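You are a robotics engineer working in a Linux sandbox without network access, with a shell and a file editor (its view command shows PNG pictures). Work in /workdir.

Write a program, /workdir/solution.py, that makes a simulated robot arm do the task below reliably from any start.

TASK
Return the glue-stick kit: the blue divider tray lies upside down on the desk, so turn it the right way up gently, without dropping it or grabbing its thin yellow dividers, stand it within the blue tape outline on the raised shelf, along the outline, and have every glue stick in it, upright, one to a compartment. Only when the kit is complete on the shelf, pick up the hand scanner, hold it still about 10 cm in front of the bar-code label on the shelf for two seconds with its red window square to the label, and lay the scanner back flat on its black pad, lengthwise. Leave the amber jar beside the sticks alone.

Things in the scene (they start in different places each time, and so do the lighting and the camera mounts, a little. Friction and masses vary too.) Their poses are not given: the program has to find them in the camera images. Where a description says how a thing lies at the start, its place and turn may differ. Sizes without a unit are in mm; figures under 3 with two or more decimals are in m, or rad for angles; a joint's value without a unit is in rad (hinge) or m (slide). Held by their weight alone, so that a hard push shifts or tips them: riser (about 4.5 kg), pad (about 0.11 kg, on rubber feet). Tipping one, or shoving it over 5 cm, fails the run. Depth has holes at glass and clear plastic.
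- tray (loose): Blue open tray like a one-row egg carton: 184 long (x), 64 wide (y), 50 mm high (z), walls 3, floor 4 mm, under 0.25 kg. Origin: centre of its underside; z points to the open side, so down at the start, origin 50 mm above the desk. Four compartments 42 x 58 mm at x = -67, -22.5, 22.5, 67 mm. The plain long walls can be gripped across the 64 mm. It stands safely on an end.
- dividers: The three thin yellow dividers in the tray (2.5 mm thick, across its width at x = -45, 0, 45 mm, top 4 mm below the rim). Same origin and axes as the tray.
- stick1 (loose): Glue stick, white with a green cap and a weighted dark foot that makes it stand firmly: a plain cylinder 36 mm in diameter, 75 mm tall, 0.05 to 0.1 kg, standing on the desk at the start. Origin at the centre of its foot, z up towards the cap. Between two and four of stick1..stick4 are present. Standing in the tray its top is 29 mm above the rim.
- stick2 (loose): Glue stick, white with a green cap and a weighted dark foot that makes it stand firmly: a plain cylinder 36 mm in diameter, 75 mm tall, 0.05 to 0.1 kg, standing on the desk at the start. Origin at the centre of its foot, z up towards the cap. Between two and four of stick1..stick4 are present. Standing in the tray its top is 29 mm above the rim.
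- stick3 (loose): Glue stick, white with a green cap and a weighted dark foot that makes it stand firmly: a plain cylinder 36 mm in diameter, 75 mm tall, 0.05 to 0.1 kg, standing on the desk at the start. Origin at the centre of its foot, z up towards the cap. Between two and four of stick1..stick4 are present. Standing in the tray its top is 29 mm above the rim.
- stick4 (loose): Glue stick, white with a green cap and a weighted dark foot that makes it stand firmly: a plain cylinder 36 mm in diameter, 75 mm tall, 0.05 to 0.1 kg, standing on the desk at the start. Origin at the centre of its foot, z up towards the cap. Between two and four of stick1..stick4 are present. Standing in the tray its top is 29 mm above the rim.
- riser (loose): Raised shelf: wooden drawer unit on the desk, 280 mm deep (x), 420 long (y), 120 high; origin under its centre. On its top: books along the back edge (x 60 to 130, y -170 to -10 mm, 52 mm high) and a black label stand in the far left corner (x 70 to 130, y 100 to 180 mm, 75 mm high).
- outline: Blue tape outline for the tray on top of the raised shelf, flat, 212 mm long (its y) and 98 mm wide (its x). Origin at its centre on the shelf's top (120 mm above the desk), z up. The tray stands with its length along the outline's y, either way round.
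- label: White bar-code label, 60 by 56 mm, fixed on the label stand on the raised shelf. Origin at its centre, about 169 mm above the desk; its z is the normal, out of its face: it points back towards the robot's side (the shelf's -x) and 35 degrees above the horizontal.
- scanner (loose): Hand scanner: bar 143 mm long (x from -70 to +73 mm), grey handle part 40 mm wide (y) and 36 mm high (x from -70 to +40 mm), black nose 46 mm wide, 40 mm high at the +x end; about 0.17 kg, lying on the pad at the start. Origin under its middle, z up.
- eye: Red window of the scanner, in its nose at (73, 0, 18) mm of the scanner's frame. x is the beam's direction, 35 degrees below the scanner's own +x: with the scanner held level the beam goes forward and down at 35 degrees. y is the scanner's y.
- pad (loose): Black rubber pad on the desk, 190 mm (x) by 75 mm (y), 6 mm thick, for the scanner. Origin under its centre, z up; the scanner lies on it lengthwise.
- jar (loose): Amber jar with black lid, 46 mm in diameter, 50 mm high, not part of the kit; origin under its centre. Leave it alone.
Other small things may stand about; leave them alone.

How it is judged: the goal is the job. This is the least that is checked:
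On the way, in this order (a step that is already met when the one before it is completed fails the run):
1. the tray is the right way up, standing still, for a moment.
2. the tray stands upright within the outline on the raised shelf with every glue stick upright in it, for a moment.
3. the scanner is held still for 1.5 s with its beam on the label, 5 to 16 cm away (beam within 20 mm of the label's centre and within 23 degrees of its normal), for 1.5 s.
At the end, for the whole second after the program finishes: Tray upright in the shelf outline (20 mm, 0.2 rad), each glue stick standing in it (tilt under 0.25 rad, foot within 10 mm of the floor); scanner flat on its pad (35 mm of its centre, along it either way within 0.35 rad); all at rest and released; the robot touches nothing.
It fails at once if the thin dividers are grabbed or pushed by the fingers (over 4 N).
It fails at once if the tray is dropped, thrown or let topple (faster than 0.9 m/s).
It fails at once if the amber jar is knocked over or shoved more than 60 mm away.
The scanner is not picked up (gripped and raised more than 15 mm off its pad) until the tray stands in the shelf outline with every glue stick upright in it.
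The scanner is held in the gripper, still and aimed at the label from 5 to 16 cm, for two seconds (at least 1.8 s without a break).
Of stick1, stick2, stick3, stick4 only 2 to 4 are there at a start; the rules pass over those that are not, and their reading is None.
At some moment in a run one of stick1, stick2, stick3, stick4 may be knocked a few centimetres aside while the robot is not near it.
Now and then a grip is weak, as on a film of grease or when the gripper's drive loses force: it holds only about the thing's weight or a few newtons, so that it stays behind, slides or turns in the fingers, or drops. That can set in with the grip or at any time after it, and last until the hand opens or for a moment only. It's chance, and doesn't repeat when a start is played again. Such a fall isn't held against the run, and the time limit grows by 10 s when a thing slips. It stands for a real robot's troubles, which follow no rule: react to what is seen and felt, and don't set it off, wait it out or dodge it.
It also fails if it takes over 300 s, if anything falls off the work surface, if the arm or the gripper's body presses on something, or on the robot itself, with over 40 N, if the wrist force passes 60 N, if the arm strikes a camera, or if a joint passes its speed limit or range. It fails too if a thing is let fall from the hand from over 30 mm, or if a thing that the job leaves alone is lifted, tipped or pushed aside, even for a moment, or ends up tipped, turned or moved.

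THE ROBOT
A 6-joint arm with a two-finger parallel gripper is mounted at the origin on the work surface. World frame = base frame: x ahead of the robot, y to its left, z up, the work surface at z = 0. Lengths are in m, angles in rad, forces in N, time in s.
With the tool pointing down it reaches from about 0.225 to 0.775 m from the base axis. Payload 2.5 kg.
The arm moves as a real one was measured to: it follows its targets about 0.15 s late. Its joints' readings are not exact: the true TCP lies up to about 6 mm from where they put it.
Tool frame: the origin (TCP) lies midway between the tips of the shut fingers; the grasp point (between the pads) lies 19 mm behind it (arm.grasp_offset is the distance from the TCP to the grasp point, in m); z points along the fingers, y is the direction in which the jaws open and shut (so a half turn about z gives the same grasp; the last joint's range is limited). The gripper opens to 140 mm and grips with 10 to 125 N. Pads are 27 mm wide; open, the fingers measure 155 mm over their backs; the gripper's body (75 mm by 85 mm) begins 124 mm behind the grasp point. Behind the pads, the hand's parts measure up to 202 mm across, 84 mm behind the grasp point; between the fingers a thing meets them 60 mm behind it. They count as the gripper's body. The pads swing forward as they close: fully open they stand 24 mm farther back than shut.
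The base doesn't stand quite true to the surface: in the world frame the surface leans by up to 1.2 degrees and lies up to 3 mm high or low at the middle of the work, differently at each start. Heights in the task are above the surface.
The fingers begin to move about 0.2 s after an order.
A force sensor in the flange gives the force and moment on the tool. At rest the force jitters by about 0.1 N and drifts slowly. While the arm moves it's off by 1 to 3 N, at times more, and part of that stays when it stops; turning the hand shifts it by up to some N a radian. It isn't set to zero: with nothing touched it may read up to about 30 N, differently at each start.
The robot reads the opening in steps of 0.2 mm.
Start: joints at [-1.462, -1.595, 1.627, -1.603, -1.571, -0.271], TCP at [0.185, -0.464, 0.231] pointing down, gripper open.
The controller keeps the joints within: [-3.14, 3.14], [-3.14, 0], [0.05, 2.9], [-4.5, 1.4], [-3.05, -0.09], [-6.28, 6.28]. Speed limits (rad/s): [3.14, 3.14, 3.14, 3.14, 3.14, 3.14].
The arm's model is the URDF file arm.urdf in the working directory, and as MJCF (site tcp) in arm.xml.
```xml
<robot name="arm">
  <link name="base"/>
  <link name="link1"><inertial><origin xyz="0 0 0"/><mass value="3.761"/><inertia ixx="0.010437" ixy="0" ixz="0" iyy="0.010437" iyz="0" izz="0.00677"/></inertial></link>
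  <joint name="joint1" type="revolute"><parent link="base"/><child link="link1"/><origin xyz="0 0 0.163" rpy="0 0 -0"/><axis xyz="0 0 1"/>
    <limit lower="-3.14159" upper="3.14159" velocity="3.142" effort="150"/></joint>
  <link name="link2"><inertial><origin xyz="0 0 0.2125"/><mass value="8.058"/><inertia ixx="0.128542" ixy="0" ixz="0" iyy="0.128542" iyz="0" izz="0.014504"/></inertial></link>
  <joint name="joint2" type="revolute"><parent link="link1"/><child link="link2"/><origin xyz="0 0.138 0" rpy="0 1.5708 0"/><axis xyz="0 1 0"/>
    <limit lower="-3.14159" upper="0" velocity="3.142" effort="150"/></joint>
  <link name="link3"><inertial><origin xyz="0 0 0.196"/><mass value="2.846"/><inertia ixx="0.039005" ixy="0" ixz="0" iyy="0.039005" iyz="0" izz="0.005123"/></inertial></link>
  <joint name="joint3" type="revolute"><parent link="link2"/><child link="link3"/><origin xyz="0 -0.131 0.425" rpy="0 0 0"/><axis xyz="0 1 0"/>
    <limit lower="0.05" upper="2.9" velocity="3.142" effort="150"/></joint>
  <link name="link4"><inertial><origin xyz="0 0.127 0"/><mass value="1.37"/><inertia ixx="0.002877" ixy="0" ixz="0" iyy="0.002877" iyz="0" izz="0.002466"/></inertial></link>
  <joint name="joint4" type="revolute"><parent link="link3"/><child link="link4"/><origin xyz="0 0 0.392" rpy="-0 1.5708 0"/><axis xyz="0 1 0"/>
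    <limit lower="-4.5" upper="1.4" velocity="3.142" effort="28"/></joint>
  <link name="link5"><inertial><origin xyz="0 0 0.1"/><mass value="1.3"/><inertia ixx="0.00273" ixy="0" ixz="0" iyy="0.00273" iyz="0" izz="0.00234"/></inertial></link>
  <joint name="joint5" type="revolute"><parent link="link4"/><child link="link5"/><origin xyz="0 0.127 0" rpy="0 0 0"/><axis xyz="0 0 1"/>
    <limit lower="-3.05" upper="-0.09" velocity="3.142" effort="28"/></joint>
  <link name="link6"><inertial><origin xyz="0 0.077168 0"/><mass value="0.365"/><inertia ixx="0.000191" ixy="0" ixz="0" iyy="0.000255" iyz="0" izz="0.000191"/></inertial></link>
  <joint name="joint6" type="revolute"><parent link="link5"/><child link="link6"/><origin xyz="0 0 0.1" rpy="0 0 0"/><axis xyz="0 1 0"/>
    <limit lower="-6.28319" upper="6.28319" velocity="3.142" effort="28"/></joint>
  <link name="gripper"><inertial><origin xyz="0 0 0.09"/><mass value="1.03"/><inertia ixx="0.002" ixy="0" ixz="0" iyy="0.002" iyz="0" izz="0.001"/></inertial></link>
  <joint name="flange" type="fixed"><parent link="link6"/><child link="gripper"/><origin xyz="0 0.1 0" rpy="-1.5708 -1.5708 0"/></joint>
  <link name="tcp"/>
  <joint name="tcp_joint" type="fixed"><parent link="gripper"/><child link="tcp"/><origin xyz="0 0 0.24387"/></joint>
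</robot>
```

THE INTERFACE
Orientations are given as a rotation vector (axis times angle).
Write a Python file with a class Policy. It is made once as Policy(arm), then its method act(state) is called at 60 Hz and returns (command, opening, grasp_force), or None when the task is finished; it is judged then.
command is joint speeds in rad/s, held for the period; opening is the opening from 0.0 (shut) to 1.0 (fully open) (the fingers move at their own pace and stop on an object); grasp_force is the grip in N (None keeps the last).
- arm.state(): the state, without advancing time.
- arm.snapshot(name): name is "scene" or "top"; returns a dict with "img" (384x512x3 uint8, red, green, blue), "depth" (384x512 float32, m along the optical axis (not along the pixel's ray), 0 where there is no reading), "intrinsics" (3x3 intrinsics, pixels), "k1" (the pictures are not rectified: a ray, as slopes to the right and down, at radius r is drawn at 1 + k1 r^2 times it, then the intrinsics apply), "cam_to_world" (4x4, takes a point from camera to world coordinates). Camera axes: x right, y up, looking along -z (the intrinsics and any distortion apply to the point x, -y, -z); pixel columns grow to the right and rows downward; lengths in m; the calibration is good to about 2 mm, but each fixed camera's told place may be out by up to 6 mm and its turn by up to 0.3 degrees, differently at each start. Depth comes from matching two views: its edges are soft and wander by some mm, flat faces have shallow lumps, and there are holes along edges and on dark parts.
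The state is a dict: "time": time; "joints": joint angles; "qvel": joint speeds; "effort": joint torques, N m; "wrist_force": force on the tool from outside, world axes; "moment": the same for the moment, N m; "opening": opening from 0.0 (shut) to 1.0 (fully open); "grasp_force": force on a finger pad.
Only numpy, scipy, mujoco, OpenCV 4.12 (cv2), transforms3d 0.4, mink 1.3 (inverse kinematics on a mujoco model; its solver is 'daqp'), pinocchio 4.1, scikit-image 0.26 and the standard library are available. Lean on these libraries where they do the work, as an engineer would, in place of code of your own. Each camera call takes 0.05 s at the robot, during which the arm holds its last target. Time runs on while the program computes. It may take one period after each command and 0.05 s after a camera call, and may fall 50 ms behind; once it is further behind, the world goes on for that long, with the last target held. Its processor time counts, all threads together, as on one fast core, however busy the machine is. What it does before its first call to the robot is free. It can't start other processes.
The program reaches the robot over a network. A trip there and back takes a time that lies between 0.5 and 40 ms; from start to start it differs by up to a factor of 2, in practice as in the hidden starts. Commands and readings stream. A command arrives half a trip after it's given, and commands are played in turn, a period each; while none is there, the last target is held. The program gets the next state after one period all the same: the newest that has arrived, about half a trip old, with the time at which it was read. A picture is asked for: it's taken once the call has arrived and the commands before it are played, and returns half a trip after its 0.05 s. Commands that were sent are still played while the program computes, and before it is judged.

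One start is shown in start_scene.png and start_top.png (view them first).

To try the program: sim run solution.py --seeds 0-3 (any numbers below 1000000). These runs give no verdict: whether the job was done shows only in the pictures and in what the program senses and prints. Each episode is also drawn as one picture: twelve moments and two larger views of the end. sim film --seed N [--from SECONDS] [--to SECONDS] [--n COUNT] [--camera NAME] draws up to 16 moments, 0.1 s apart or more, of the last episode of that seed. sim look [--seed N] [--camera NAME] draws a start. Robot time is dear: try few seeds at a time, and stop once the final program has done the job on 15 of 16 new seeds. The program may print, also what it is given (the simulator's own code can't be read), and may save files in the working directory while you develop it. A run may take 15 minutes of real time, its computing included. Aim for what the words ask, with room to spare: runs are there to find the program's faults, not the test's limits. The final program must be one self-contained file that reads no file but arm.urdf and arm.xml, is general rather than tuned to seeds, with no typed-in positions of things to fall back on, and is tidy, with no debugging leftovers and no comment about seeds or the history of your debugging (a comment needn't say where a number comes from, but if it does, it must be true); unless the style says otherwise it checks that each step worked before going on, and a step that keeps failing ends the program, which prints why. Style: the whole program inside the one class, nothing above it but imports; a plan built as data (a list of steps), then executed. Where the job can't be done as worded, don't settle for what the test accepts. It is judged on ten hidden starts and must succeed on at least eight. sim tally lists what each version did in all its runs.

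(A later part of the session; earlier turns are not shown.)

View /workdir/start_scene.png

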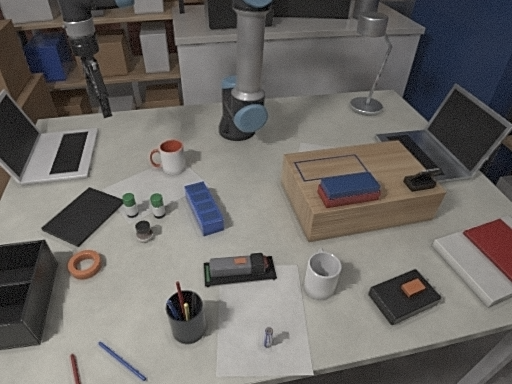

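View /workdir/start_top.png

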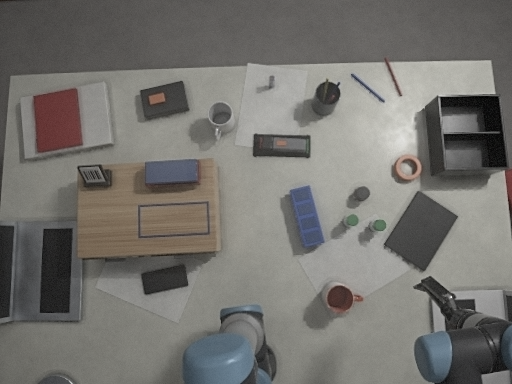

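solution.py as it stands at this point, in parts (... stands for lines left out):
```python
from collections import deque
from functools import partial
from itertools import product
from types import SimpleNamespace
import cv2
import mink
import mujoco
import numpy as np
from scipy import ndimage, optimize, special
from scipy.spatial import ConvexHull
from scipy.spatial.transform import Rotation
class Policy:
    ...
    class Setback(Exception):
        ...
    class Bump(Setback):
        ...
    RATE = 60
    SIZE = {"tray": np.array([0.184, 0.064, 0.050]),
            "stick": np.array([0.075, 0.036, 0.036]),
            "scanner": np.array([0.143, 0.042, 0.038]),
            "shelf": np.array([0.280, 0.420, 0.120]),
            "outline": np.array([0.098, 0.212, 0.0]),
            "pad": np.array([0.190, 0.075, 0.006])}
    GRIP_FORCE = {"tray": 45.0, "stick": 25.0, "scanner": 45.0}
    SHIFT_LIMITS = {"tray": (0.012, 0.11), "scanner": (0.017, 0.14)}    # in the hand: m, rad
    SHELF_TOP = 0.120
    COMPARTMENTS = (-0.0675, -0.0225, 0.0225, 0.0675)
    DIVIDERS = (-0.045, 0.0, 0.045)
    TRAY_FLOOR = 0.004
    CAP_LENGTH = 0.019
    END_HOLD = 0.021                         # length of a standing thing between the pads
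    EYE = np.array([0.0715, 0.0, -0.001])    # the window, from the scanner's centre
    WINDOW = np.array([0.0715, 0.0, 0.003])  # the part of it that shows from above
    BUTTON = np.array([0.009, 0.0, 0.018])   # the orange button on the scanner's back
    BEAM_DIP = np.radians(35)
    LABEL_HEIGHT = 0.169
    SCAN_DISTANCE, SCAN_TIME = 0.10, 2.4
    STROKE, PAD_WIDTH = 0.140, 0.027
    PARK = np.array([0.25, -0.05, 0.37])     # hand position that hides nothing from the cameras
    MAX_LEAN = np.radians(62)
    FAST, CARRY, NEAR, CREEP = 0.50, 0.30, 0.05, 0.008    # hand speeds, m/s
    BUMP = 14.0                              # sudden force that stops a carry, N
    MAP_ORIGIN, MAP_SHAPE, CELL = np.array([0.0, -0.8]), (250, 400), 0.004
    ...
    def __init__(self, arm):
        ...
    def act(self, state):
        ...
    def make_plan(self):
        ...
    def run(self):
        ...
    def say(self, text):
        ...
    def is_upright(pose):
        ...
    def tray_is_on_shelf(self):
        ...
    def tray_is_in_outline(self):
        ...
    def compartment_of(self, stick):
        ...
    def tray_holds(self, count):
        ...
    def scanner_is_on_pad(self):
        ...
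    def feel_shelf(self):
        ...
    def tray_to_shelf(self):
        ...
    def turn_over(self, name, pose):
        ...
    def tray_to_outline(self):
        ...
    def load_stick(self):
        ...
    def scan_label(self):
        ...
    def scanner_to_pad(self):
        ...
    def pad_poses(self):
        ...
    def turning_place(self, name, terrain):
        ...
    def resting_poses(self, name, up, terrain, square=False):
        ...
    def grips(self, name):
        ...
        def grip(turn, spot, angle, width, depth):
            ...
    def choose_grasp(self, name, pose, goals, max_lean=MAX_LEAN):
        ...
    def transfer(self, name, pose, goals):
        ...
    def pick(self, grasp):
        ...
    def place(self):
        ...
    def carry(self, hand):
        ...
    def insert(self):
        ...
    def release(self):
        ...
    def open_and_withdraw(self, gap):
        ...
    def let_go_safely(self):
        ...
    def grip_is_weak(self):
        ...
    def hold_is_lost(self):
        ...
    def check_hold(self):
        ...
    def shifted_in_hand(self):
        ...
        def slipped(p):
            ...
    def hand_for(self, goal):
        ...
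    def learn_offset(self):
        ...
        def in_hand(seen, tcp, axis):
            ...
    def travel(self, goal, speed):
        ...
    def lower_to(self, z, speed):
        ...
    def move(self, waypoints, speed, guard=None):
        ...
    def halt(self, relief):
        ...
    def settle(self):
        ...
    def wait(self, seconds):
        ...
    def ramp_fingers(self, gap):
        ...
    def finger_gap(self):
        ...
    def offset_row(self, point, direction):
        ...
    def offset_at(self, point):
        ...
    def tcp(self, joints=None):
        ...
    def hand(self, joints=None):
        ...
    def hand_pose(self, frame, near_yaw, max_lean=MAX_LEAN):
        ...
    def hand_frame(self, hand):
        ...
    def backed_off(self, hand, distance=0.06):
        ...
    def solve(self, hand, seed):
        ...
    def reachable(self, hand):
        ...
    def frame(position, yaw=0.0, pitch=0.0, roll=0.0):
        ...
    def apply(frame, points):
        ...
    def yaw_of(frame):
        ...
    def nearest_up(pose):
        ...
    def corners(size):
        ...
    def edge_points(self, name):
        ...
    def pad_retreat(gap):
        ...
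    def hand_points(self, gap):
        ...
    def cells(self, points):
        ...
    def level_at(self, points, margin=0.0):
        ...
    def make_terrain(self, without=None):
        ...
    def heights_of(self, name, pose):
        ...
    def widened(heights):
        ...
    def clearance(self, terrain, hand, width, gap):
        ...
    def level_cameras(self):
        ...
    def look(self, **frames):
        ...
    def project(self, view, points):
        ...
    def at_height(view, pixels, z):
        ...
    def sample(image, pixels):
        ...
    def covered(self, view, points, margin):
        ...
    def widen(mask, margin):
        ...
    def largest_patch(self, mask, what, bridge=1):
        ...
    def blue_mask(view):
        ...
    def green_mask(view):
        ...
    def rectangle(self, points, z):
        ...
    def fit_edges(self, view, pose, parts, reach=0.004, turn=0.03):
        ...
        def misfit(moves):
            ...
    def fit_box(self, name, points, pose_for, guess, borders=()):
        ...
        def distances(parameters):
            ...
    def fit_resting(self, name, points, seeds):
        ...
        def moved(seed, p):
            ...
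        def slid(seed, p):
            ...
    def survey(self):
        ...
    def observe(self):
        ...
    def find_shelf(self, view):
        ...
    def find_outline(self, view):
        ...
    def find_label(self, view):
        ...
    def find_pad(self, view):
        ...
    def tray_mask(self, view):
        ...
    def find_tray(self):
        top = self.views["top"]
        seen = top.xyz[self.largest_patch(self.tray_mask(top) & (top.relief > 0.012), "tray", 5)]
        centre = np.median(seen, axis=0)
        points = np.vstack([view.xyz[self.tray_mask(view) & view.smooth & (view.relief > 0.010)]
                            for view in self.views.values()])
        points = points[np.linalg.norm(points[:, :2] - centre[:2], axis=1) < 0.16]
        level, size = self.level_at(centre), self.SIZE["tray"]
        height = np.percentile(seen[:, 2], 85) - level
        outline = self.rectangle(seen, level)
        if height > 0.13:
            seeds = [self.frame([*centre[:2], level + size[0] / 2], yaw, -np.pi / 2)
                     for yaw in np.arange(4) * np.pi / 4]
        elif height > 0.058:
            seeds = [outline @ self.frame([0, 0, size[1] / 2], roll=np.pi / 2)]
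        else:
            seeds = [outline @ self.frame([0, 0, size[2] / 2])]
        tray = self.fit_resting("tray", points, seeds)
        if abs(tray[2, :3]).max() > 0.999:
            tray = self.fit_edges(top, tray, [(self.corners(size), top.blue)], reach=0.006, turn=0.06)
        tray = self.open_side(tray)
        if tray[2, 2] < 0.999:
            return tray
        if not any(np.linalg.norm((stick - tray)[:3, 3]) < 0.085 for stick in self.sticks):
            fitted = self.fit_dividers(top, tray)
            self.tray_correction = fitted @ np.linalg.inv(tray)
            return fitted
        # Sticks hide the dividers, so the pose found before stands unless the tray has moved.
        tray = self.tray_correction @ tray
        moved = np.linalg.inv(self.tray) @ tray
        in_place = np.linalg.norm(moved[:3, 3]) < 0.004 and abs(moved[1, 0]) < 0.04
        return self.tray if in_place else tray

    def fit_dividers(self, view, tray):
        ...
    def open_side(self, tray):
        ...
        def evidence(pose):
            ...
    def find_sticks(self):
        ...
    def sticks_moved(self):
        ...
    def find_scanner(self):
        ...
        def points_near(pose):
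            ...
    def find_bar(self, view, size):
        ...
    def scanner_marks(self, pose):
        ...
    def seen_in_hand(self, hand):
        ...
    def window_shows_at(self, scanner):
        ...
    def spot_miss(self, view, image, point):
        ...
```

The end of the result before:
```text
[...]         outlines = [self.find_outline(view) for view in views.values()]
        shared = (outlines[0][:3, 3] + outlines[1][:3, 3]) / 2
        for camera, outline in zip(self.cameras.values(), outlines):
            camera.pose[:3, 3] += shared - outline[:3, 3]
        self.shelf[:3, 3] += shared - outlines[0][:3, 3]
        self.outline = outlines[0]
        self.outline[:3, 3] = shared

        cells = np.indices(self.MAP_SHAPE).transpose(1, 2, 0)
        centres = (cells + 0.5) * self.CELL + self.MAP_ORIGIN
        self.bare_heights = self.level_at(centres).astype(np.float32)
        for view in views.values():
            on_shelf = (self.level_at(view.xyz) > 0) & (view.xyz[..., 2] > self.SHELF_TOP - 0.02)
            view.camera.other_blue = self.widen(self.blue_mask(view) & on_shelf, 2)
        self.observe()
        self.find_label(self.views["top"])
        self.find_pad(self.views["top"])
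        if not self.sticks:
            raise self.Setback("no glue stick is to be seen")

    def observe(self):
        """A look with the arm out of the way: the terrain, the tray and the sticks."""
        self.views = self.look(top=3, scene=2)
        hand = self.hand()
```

```bash
cd /workdir && python3 - <<'E'
exec(open('dev/ed.py').read())
rep('''            tray = self.fit_edges(top, tray, [(self.corners(size), top.blue)], reach=0.006, turn=0.06)
''','''            box = self.corners(size)
            tray = self.fit_edges(top, tray, [(box, top.blue)], reach=0.006, turn=0.06)
''')
save()
E
sim run solution.py --seeds 100-103 | tee dev/final1
```

```text
seed 100: ran (128.4 s, 1.7 s of it while the program computed)
  peaks (forces smoothed over 0.04 s; joint_speed as a share of its limit): {'wrist_N': 7.26, 'joint_speed': 0.62}
  printed:
    [  0.0 s] feel the shelf's height
    [  9.6 s] carry the tray to the shelf
    [ 22.7 s] turn the tray upright
    [ 37.9 s] turn the tray upright
    [ 55.3 s] stand the tray in the outline
    [ 70.3 s] put stick 1 in the tray
    [ 86.8 s] put stick 2 in the tray
    [103.5 s] scan the label
    [126.6 s] the job is done
seed 101: ran (128.27 s, 2.08 s of it while the program computed)
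  peaks (forces smoothed over 0.04 s; joint_speed as a share of its limit): {'wrist_N': 7.27, 'joint_speed': 0.61}
  printed:
    [  0.0 s] feel the shelf's height
    [  9.0 s] carry the tray to the shelf
    [ 22.9 s] turn the tray upright
    [ 38.5 s] turn the tray upright
    [ 54.6 s] stand the tray in the outline
    [ 69.8 s] put stick 1 in the tray
    [ 85.5 s] put stick 2 in the tray
    [102.5 s] scan the label
    [126.4 s] the job is done
seed 102: ran (152.31 s, 2.19 s of it while the program computed)
  peaks (forces smoothed over 0.04 s; joint_speed as a share of its limit): {'wrist_N': 9.81, 'joint_speed': 0.53}
  printed:
    [  0.0 s] feel the shelf's height
    [  9.6 s] carry the tray to the shelf
    [ 11.8 s] setback: a stick has moved
    [ 14.2 s] carry the tray to the shelf
    [ 28.1 s] turn the tray upright
    [ 43.9 s] turn the tray upright
    [ 60.0 s] stand the tray in the outline
    [ 65.7 s] the tray has shifted in the hand
    [ 67.8 s] setback: the tray did not come up firmly
    [ 70.4 s] stand the tray in the outline
    [ 85.4 s] put stick 1 in the tray
    [ 91.1 s] setback: the stick slipped from the fingers
    [ 93.7 s] put stick 1 in the tray
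    [109.9 s] put stick 2 in the tray
    [127.0 s] scan the label
    [150.5 s] the job is done
seed 103: ran (163.53 s, 2.11 s of it while the program computed)
  peaks (forces smoothed over 0.04 s; joint_speed as a share of its limit): {'wrist_N': 9.62, 'joint_speed': 0.55}
  printed:
    [  0.0 s] feel the shelf's height
    [  8.8 s] carry the tray to the shelf
    [ 22.3 s] turn the tray upright
    [ 38.1 s] turn the tray upright
    [ 54.0 s] stand the tray in the outline
    [ 69.0 s] put stick 1 in the tray
    [ 85.1 s] put stick 2 in the tray
    [102.5 s] put stick 3 in the tray
    [119.8 s] put stick 4 in the tray
    [137.8 s] scan the label
    [161.7 s] the job is done
seed 100 drawn, picture: /workdir/pics/film_40_100.png
seed 101 drawn, picture: /workdir/pics/film_40_101.png
seed 102 drawn, picture: /workdir/pics/film_40_102.png
seed 103 drawn, picture: /workdir/pics/film_40_103.png
4 run
```

View /workdir/pics/film_40_100.png

View /workdir/pics/film_40_101.png

View /workdir/pics/film_40_102.png

View /workdir/pics/film_40_103.png

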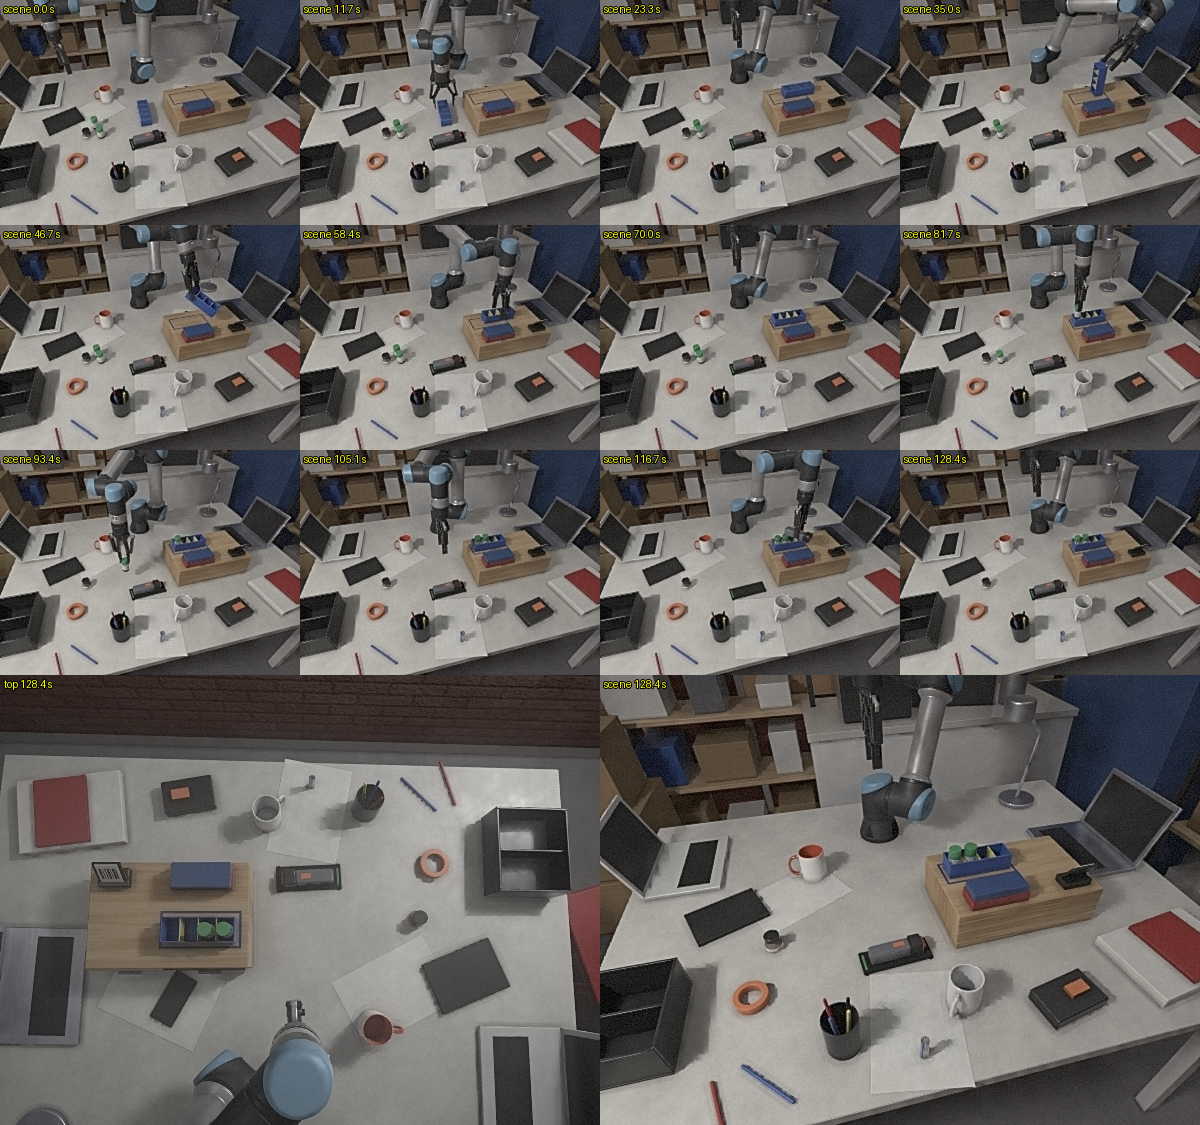

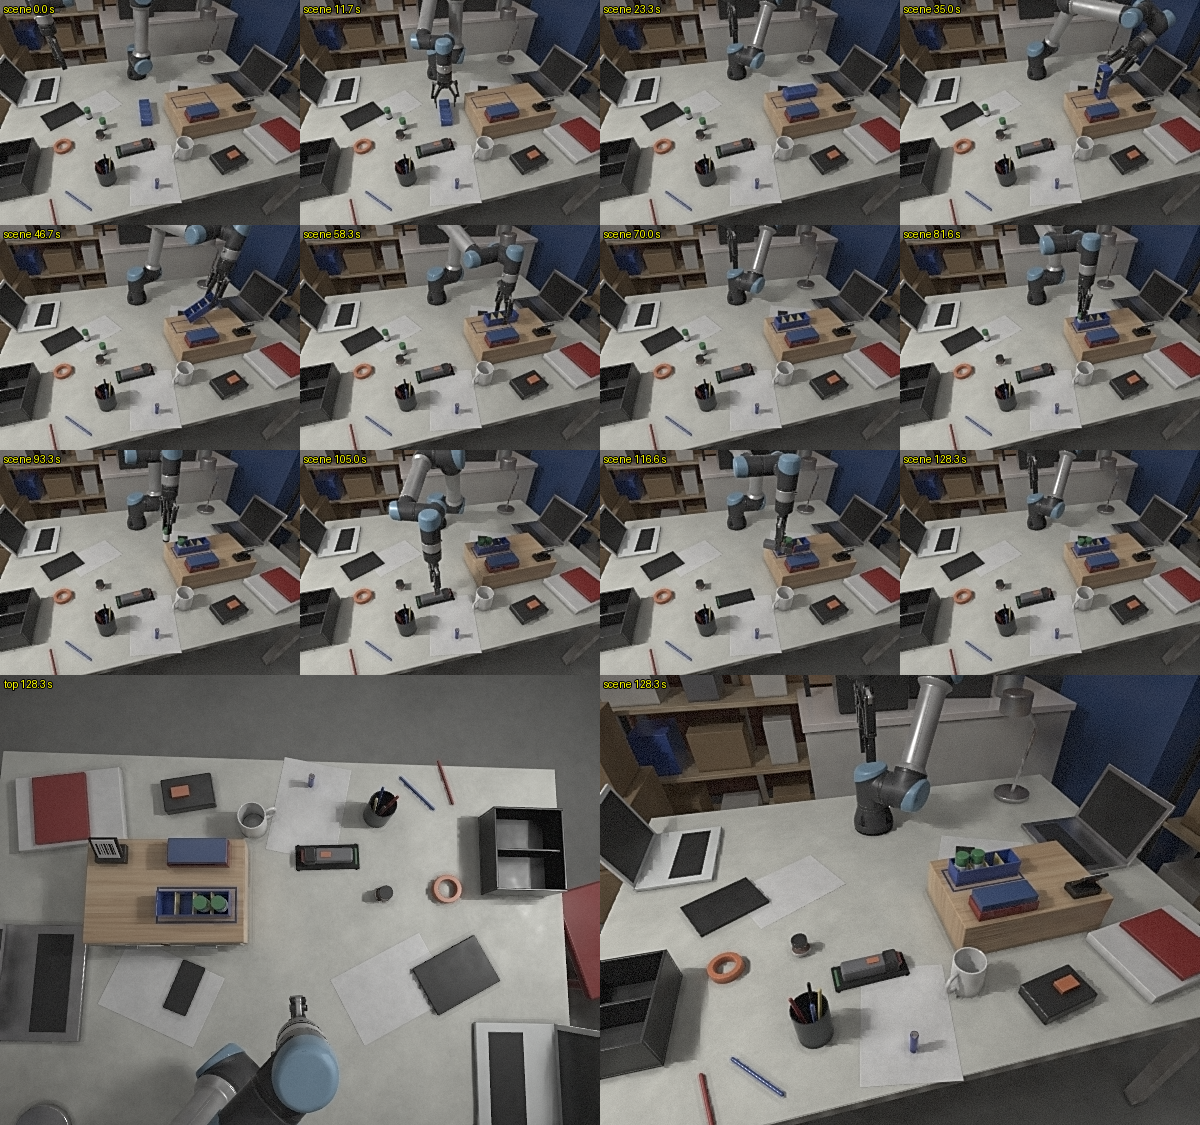

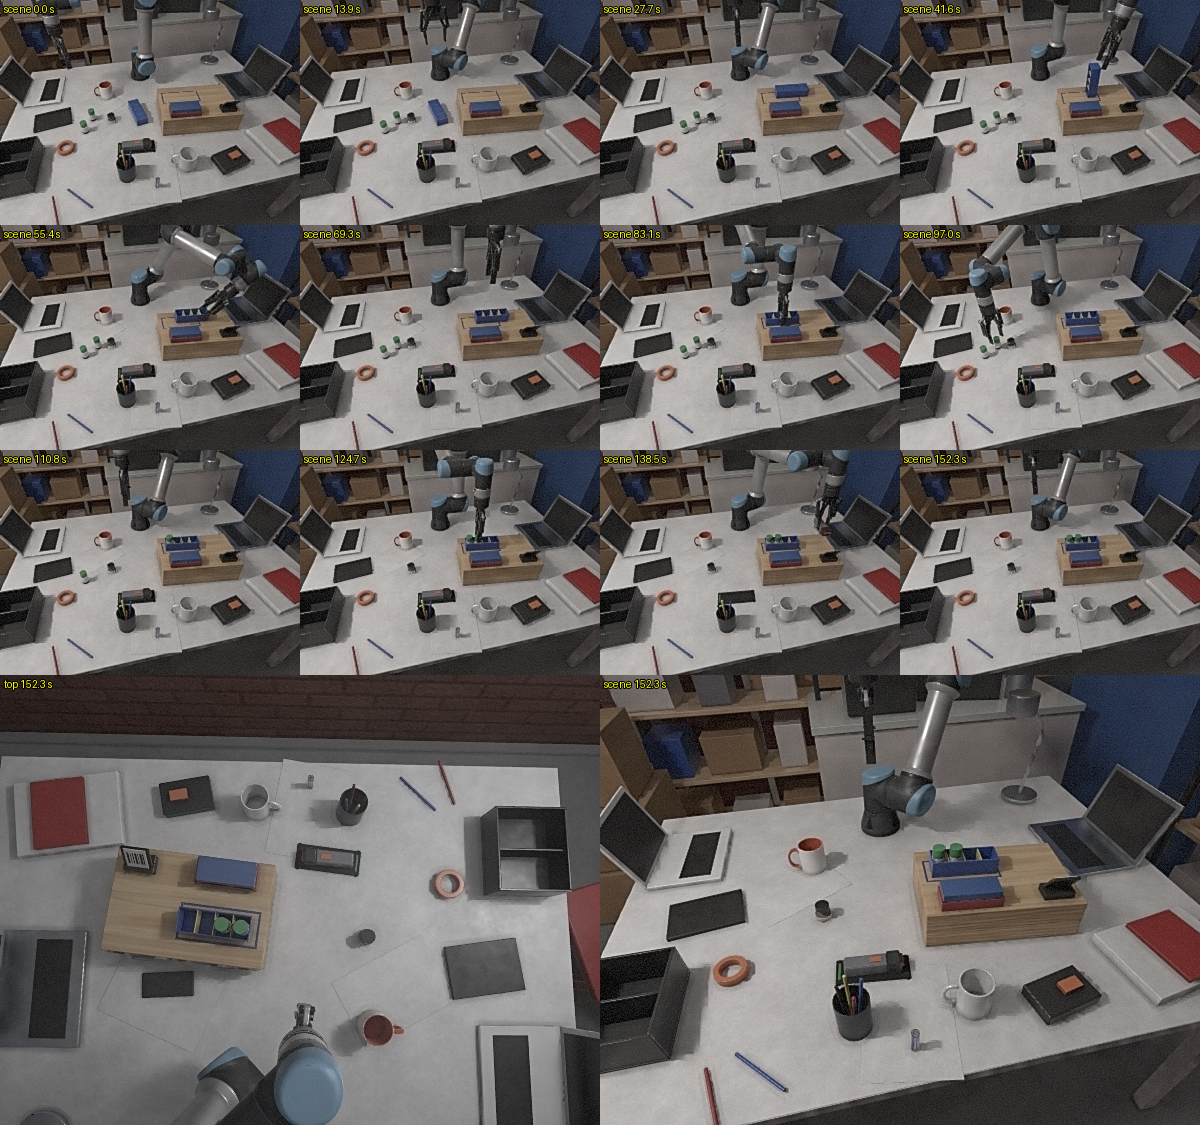

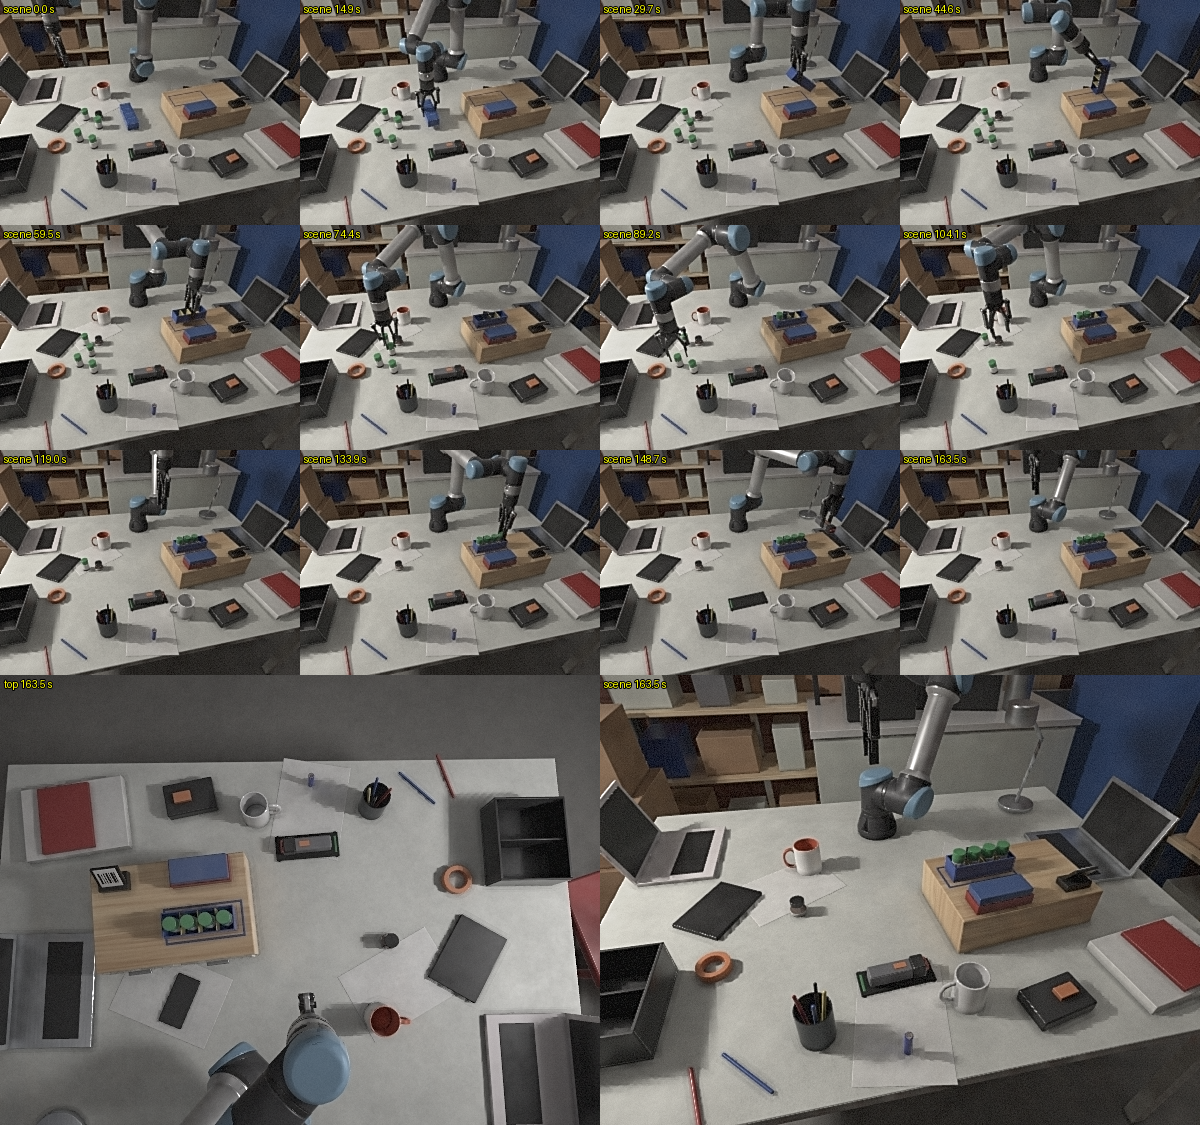

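```bash
cd /workdir && sim run solution.py --seeds 104-107 | tee dev/final2
```

```text
seed 104: ran (126.65 s, 1.91 s of it while the program computed)
  peaks (forces smoothed over 0.04 s; joint_speed as a share of its limit): {'wrist_N': 7.51, 'joint_speed': 0.53}
  printed:
    [  0.0 s] feel the shelf's height
    [  9.1 s] carry the tray to the shelf
    [ 22.9 s] turn the tray upright
    [ 38.1 s] turn the tray upright
    [ 53.7 s] stand the tray in the outline
    [ 68.6 s] put stick 1 in the tray
    [ 84.8 s] put stick 2 in the tray
    [101.7 s] scan the label
    [124.8 s] the job is done
seed 105: ran (163.54 s, 2.63 s of it while the program computed)
  peaks (forces smoothed over 0.04 s; joint_speed as a share of its limit): {'wrist_N': 8.29, 'joint_speed': 0.58}
  printed:
    [  0.0 s] feel the shelf's height
    [  9.7 s] carry the tray to the shelf
    [ 23.0 s] turn the tray upright
    [ 38.9 s] turn the tray upright
    [ 54.7 s] stand the tray in the outline
    [ 69.5 s] put stick 1 in the tray
    [ 85.4 s] put stick 2 in the tray
    [102.7 s] put stick 3 in the tray
    [120.7 s] put stick 4 in the tray
    [138.2 s] scan the label
    [161.8 s] the job is done
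seed 106: ran (141.49 s, 2.08 s of it while the program computed)
  peaks (forces smoothed over 0.04 s; joint_speed as a share of its limit): {'wrist_N': 8.13, 'joint_speed': 0.52}
  printed:
    [  0.0 s] feel the shelf's height
    [  9.3 s] carry the tray to the shelf
    [ 15.9 s] setback: the fingers got no firm hold of the tray
    [ 18.4 s] carry the tray to the shelf
    [ 32.0 s] turn the tray upright
    [ 47.6 s] turn the tray upright
    [ 49.9 s] setback: a stick has moved
    [ 52.3 s] turn the tray upright
    [ 68.0 s] stand the tray in the outline
    [ 83.2 s] put stick 1 in the tray
    [ 99.4 s] put stick 2 in the tray
    [116.1 s] scan the label
    [139.7 s] the job is done
seed 107: ran (130.83 s, 1.88 s of it while the program computed)
  peaks (forces smoothed over 0.04 s; joint_speed as a share of its limit): {'wrist_N': 7.69, 'joint_speed': 0.63}
  printed:
    [  0.0 s] feel the shelf's height
    [  8.7 s] carry the tray to the shelf
    [ 22.6 s] turn the tray upright
    [ 38.1 s] turn the tray upright
    [ 54.1 s] stand the tray in the outline
    [ 56.1 s] setback: a stick has moved
    [ 58.9 s] stand the tray in the outline
    [ 73.7 s] put stick 1 in the tray
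    [ 89.1 s] put stick 2 in the tray
    [105.6 s] scan the label
    [129.0 s] the job is done
seed 104 drawn, picture: /workdir/pics/film_44_104.png
seed 105 drawn, picture: /workdir/pics/film_44_105.png
seed 106 drawn, picture: /workdir/pics/film_44_106.png
seed 107 drawn, picture: /workdir/pics/film_44_107.png
4 run
```

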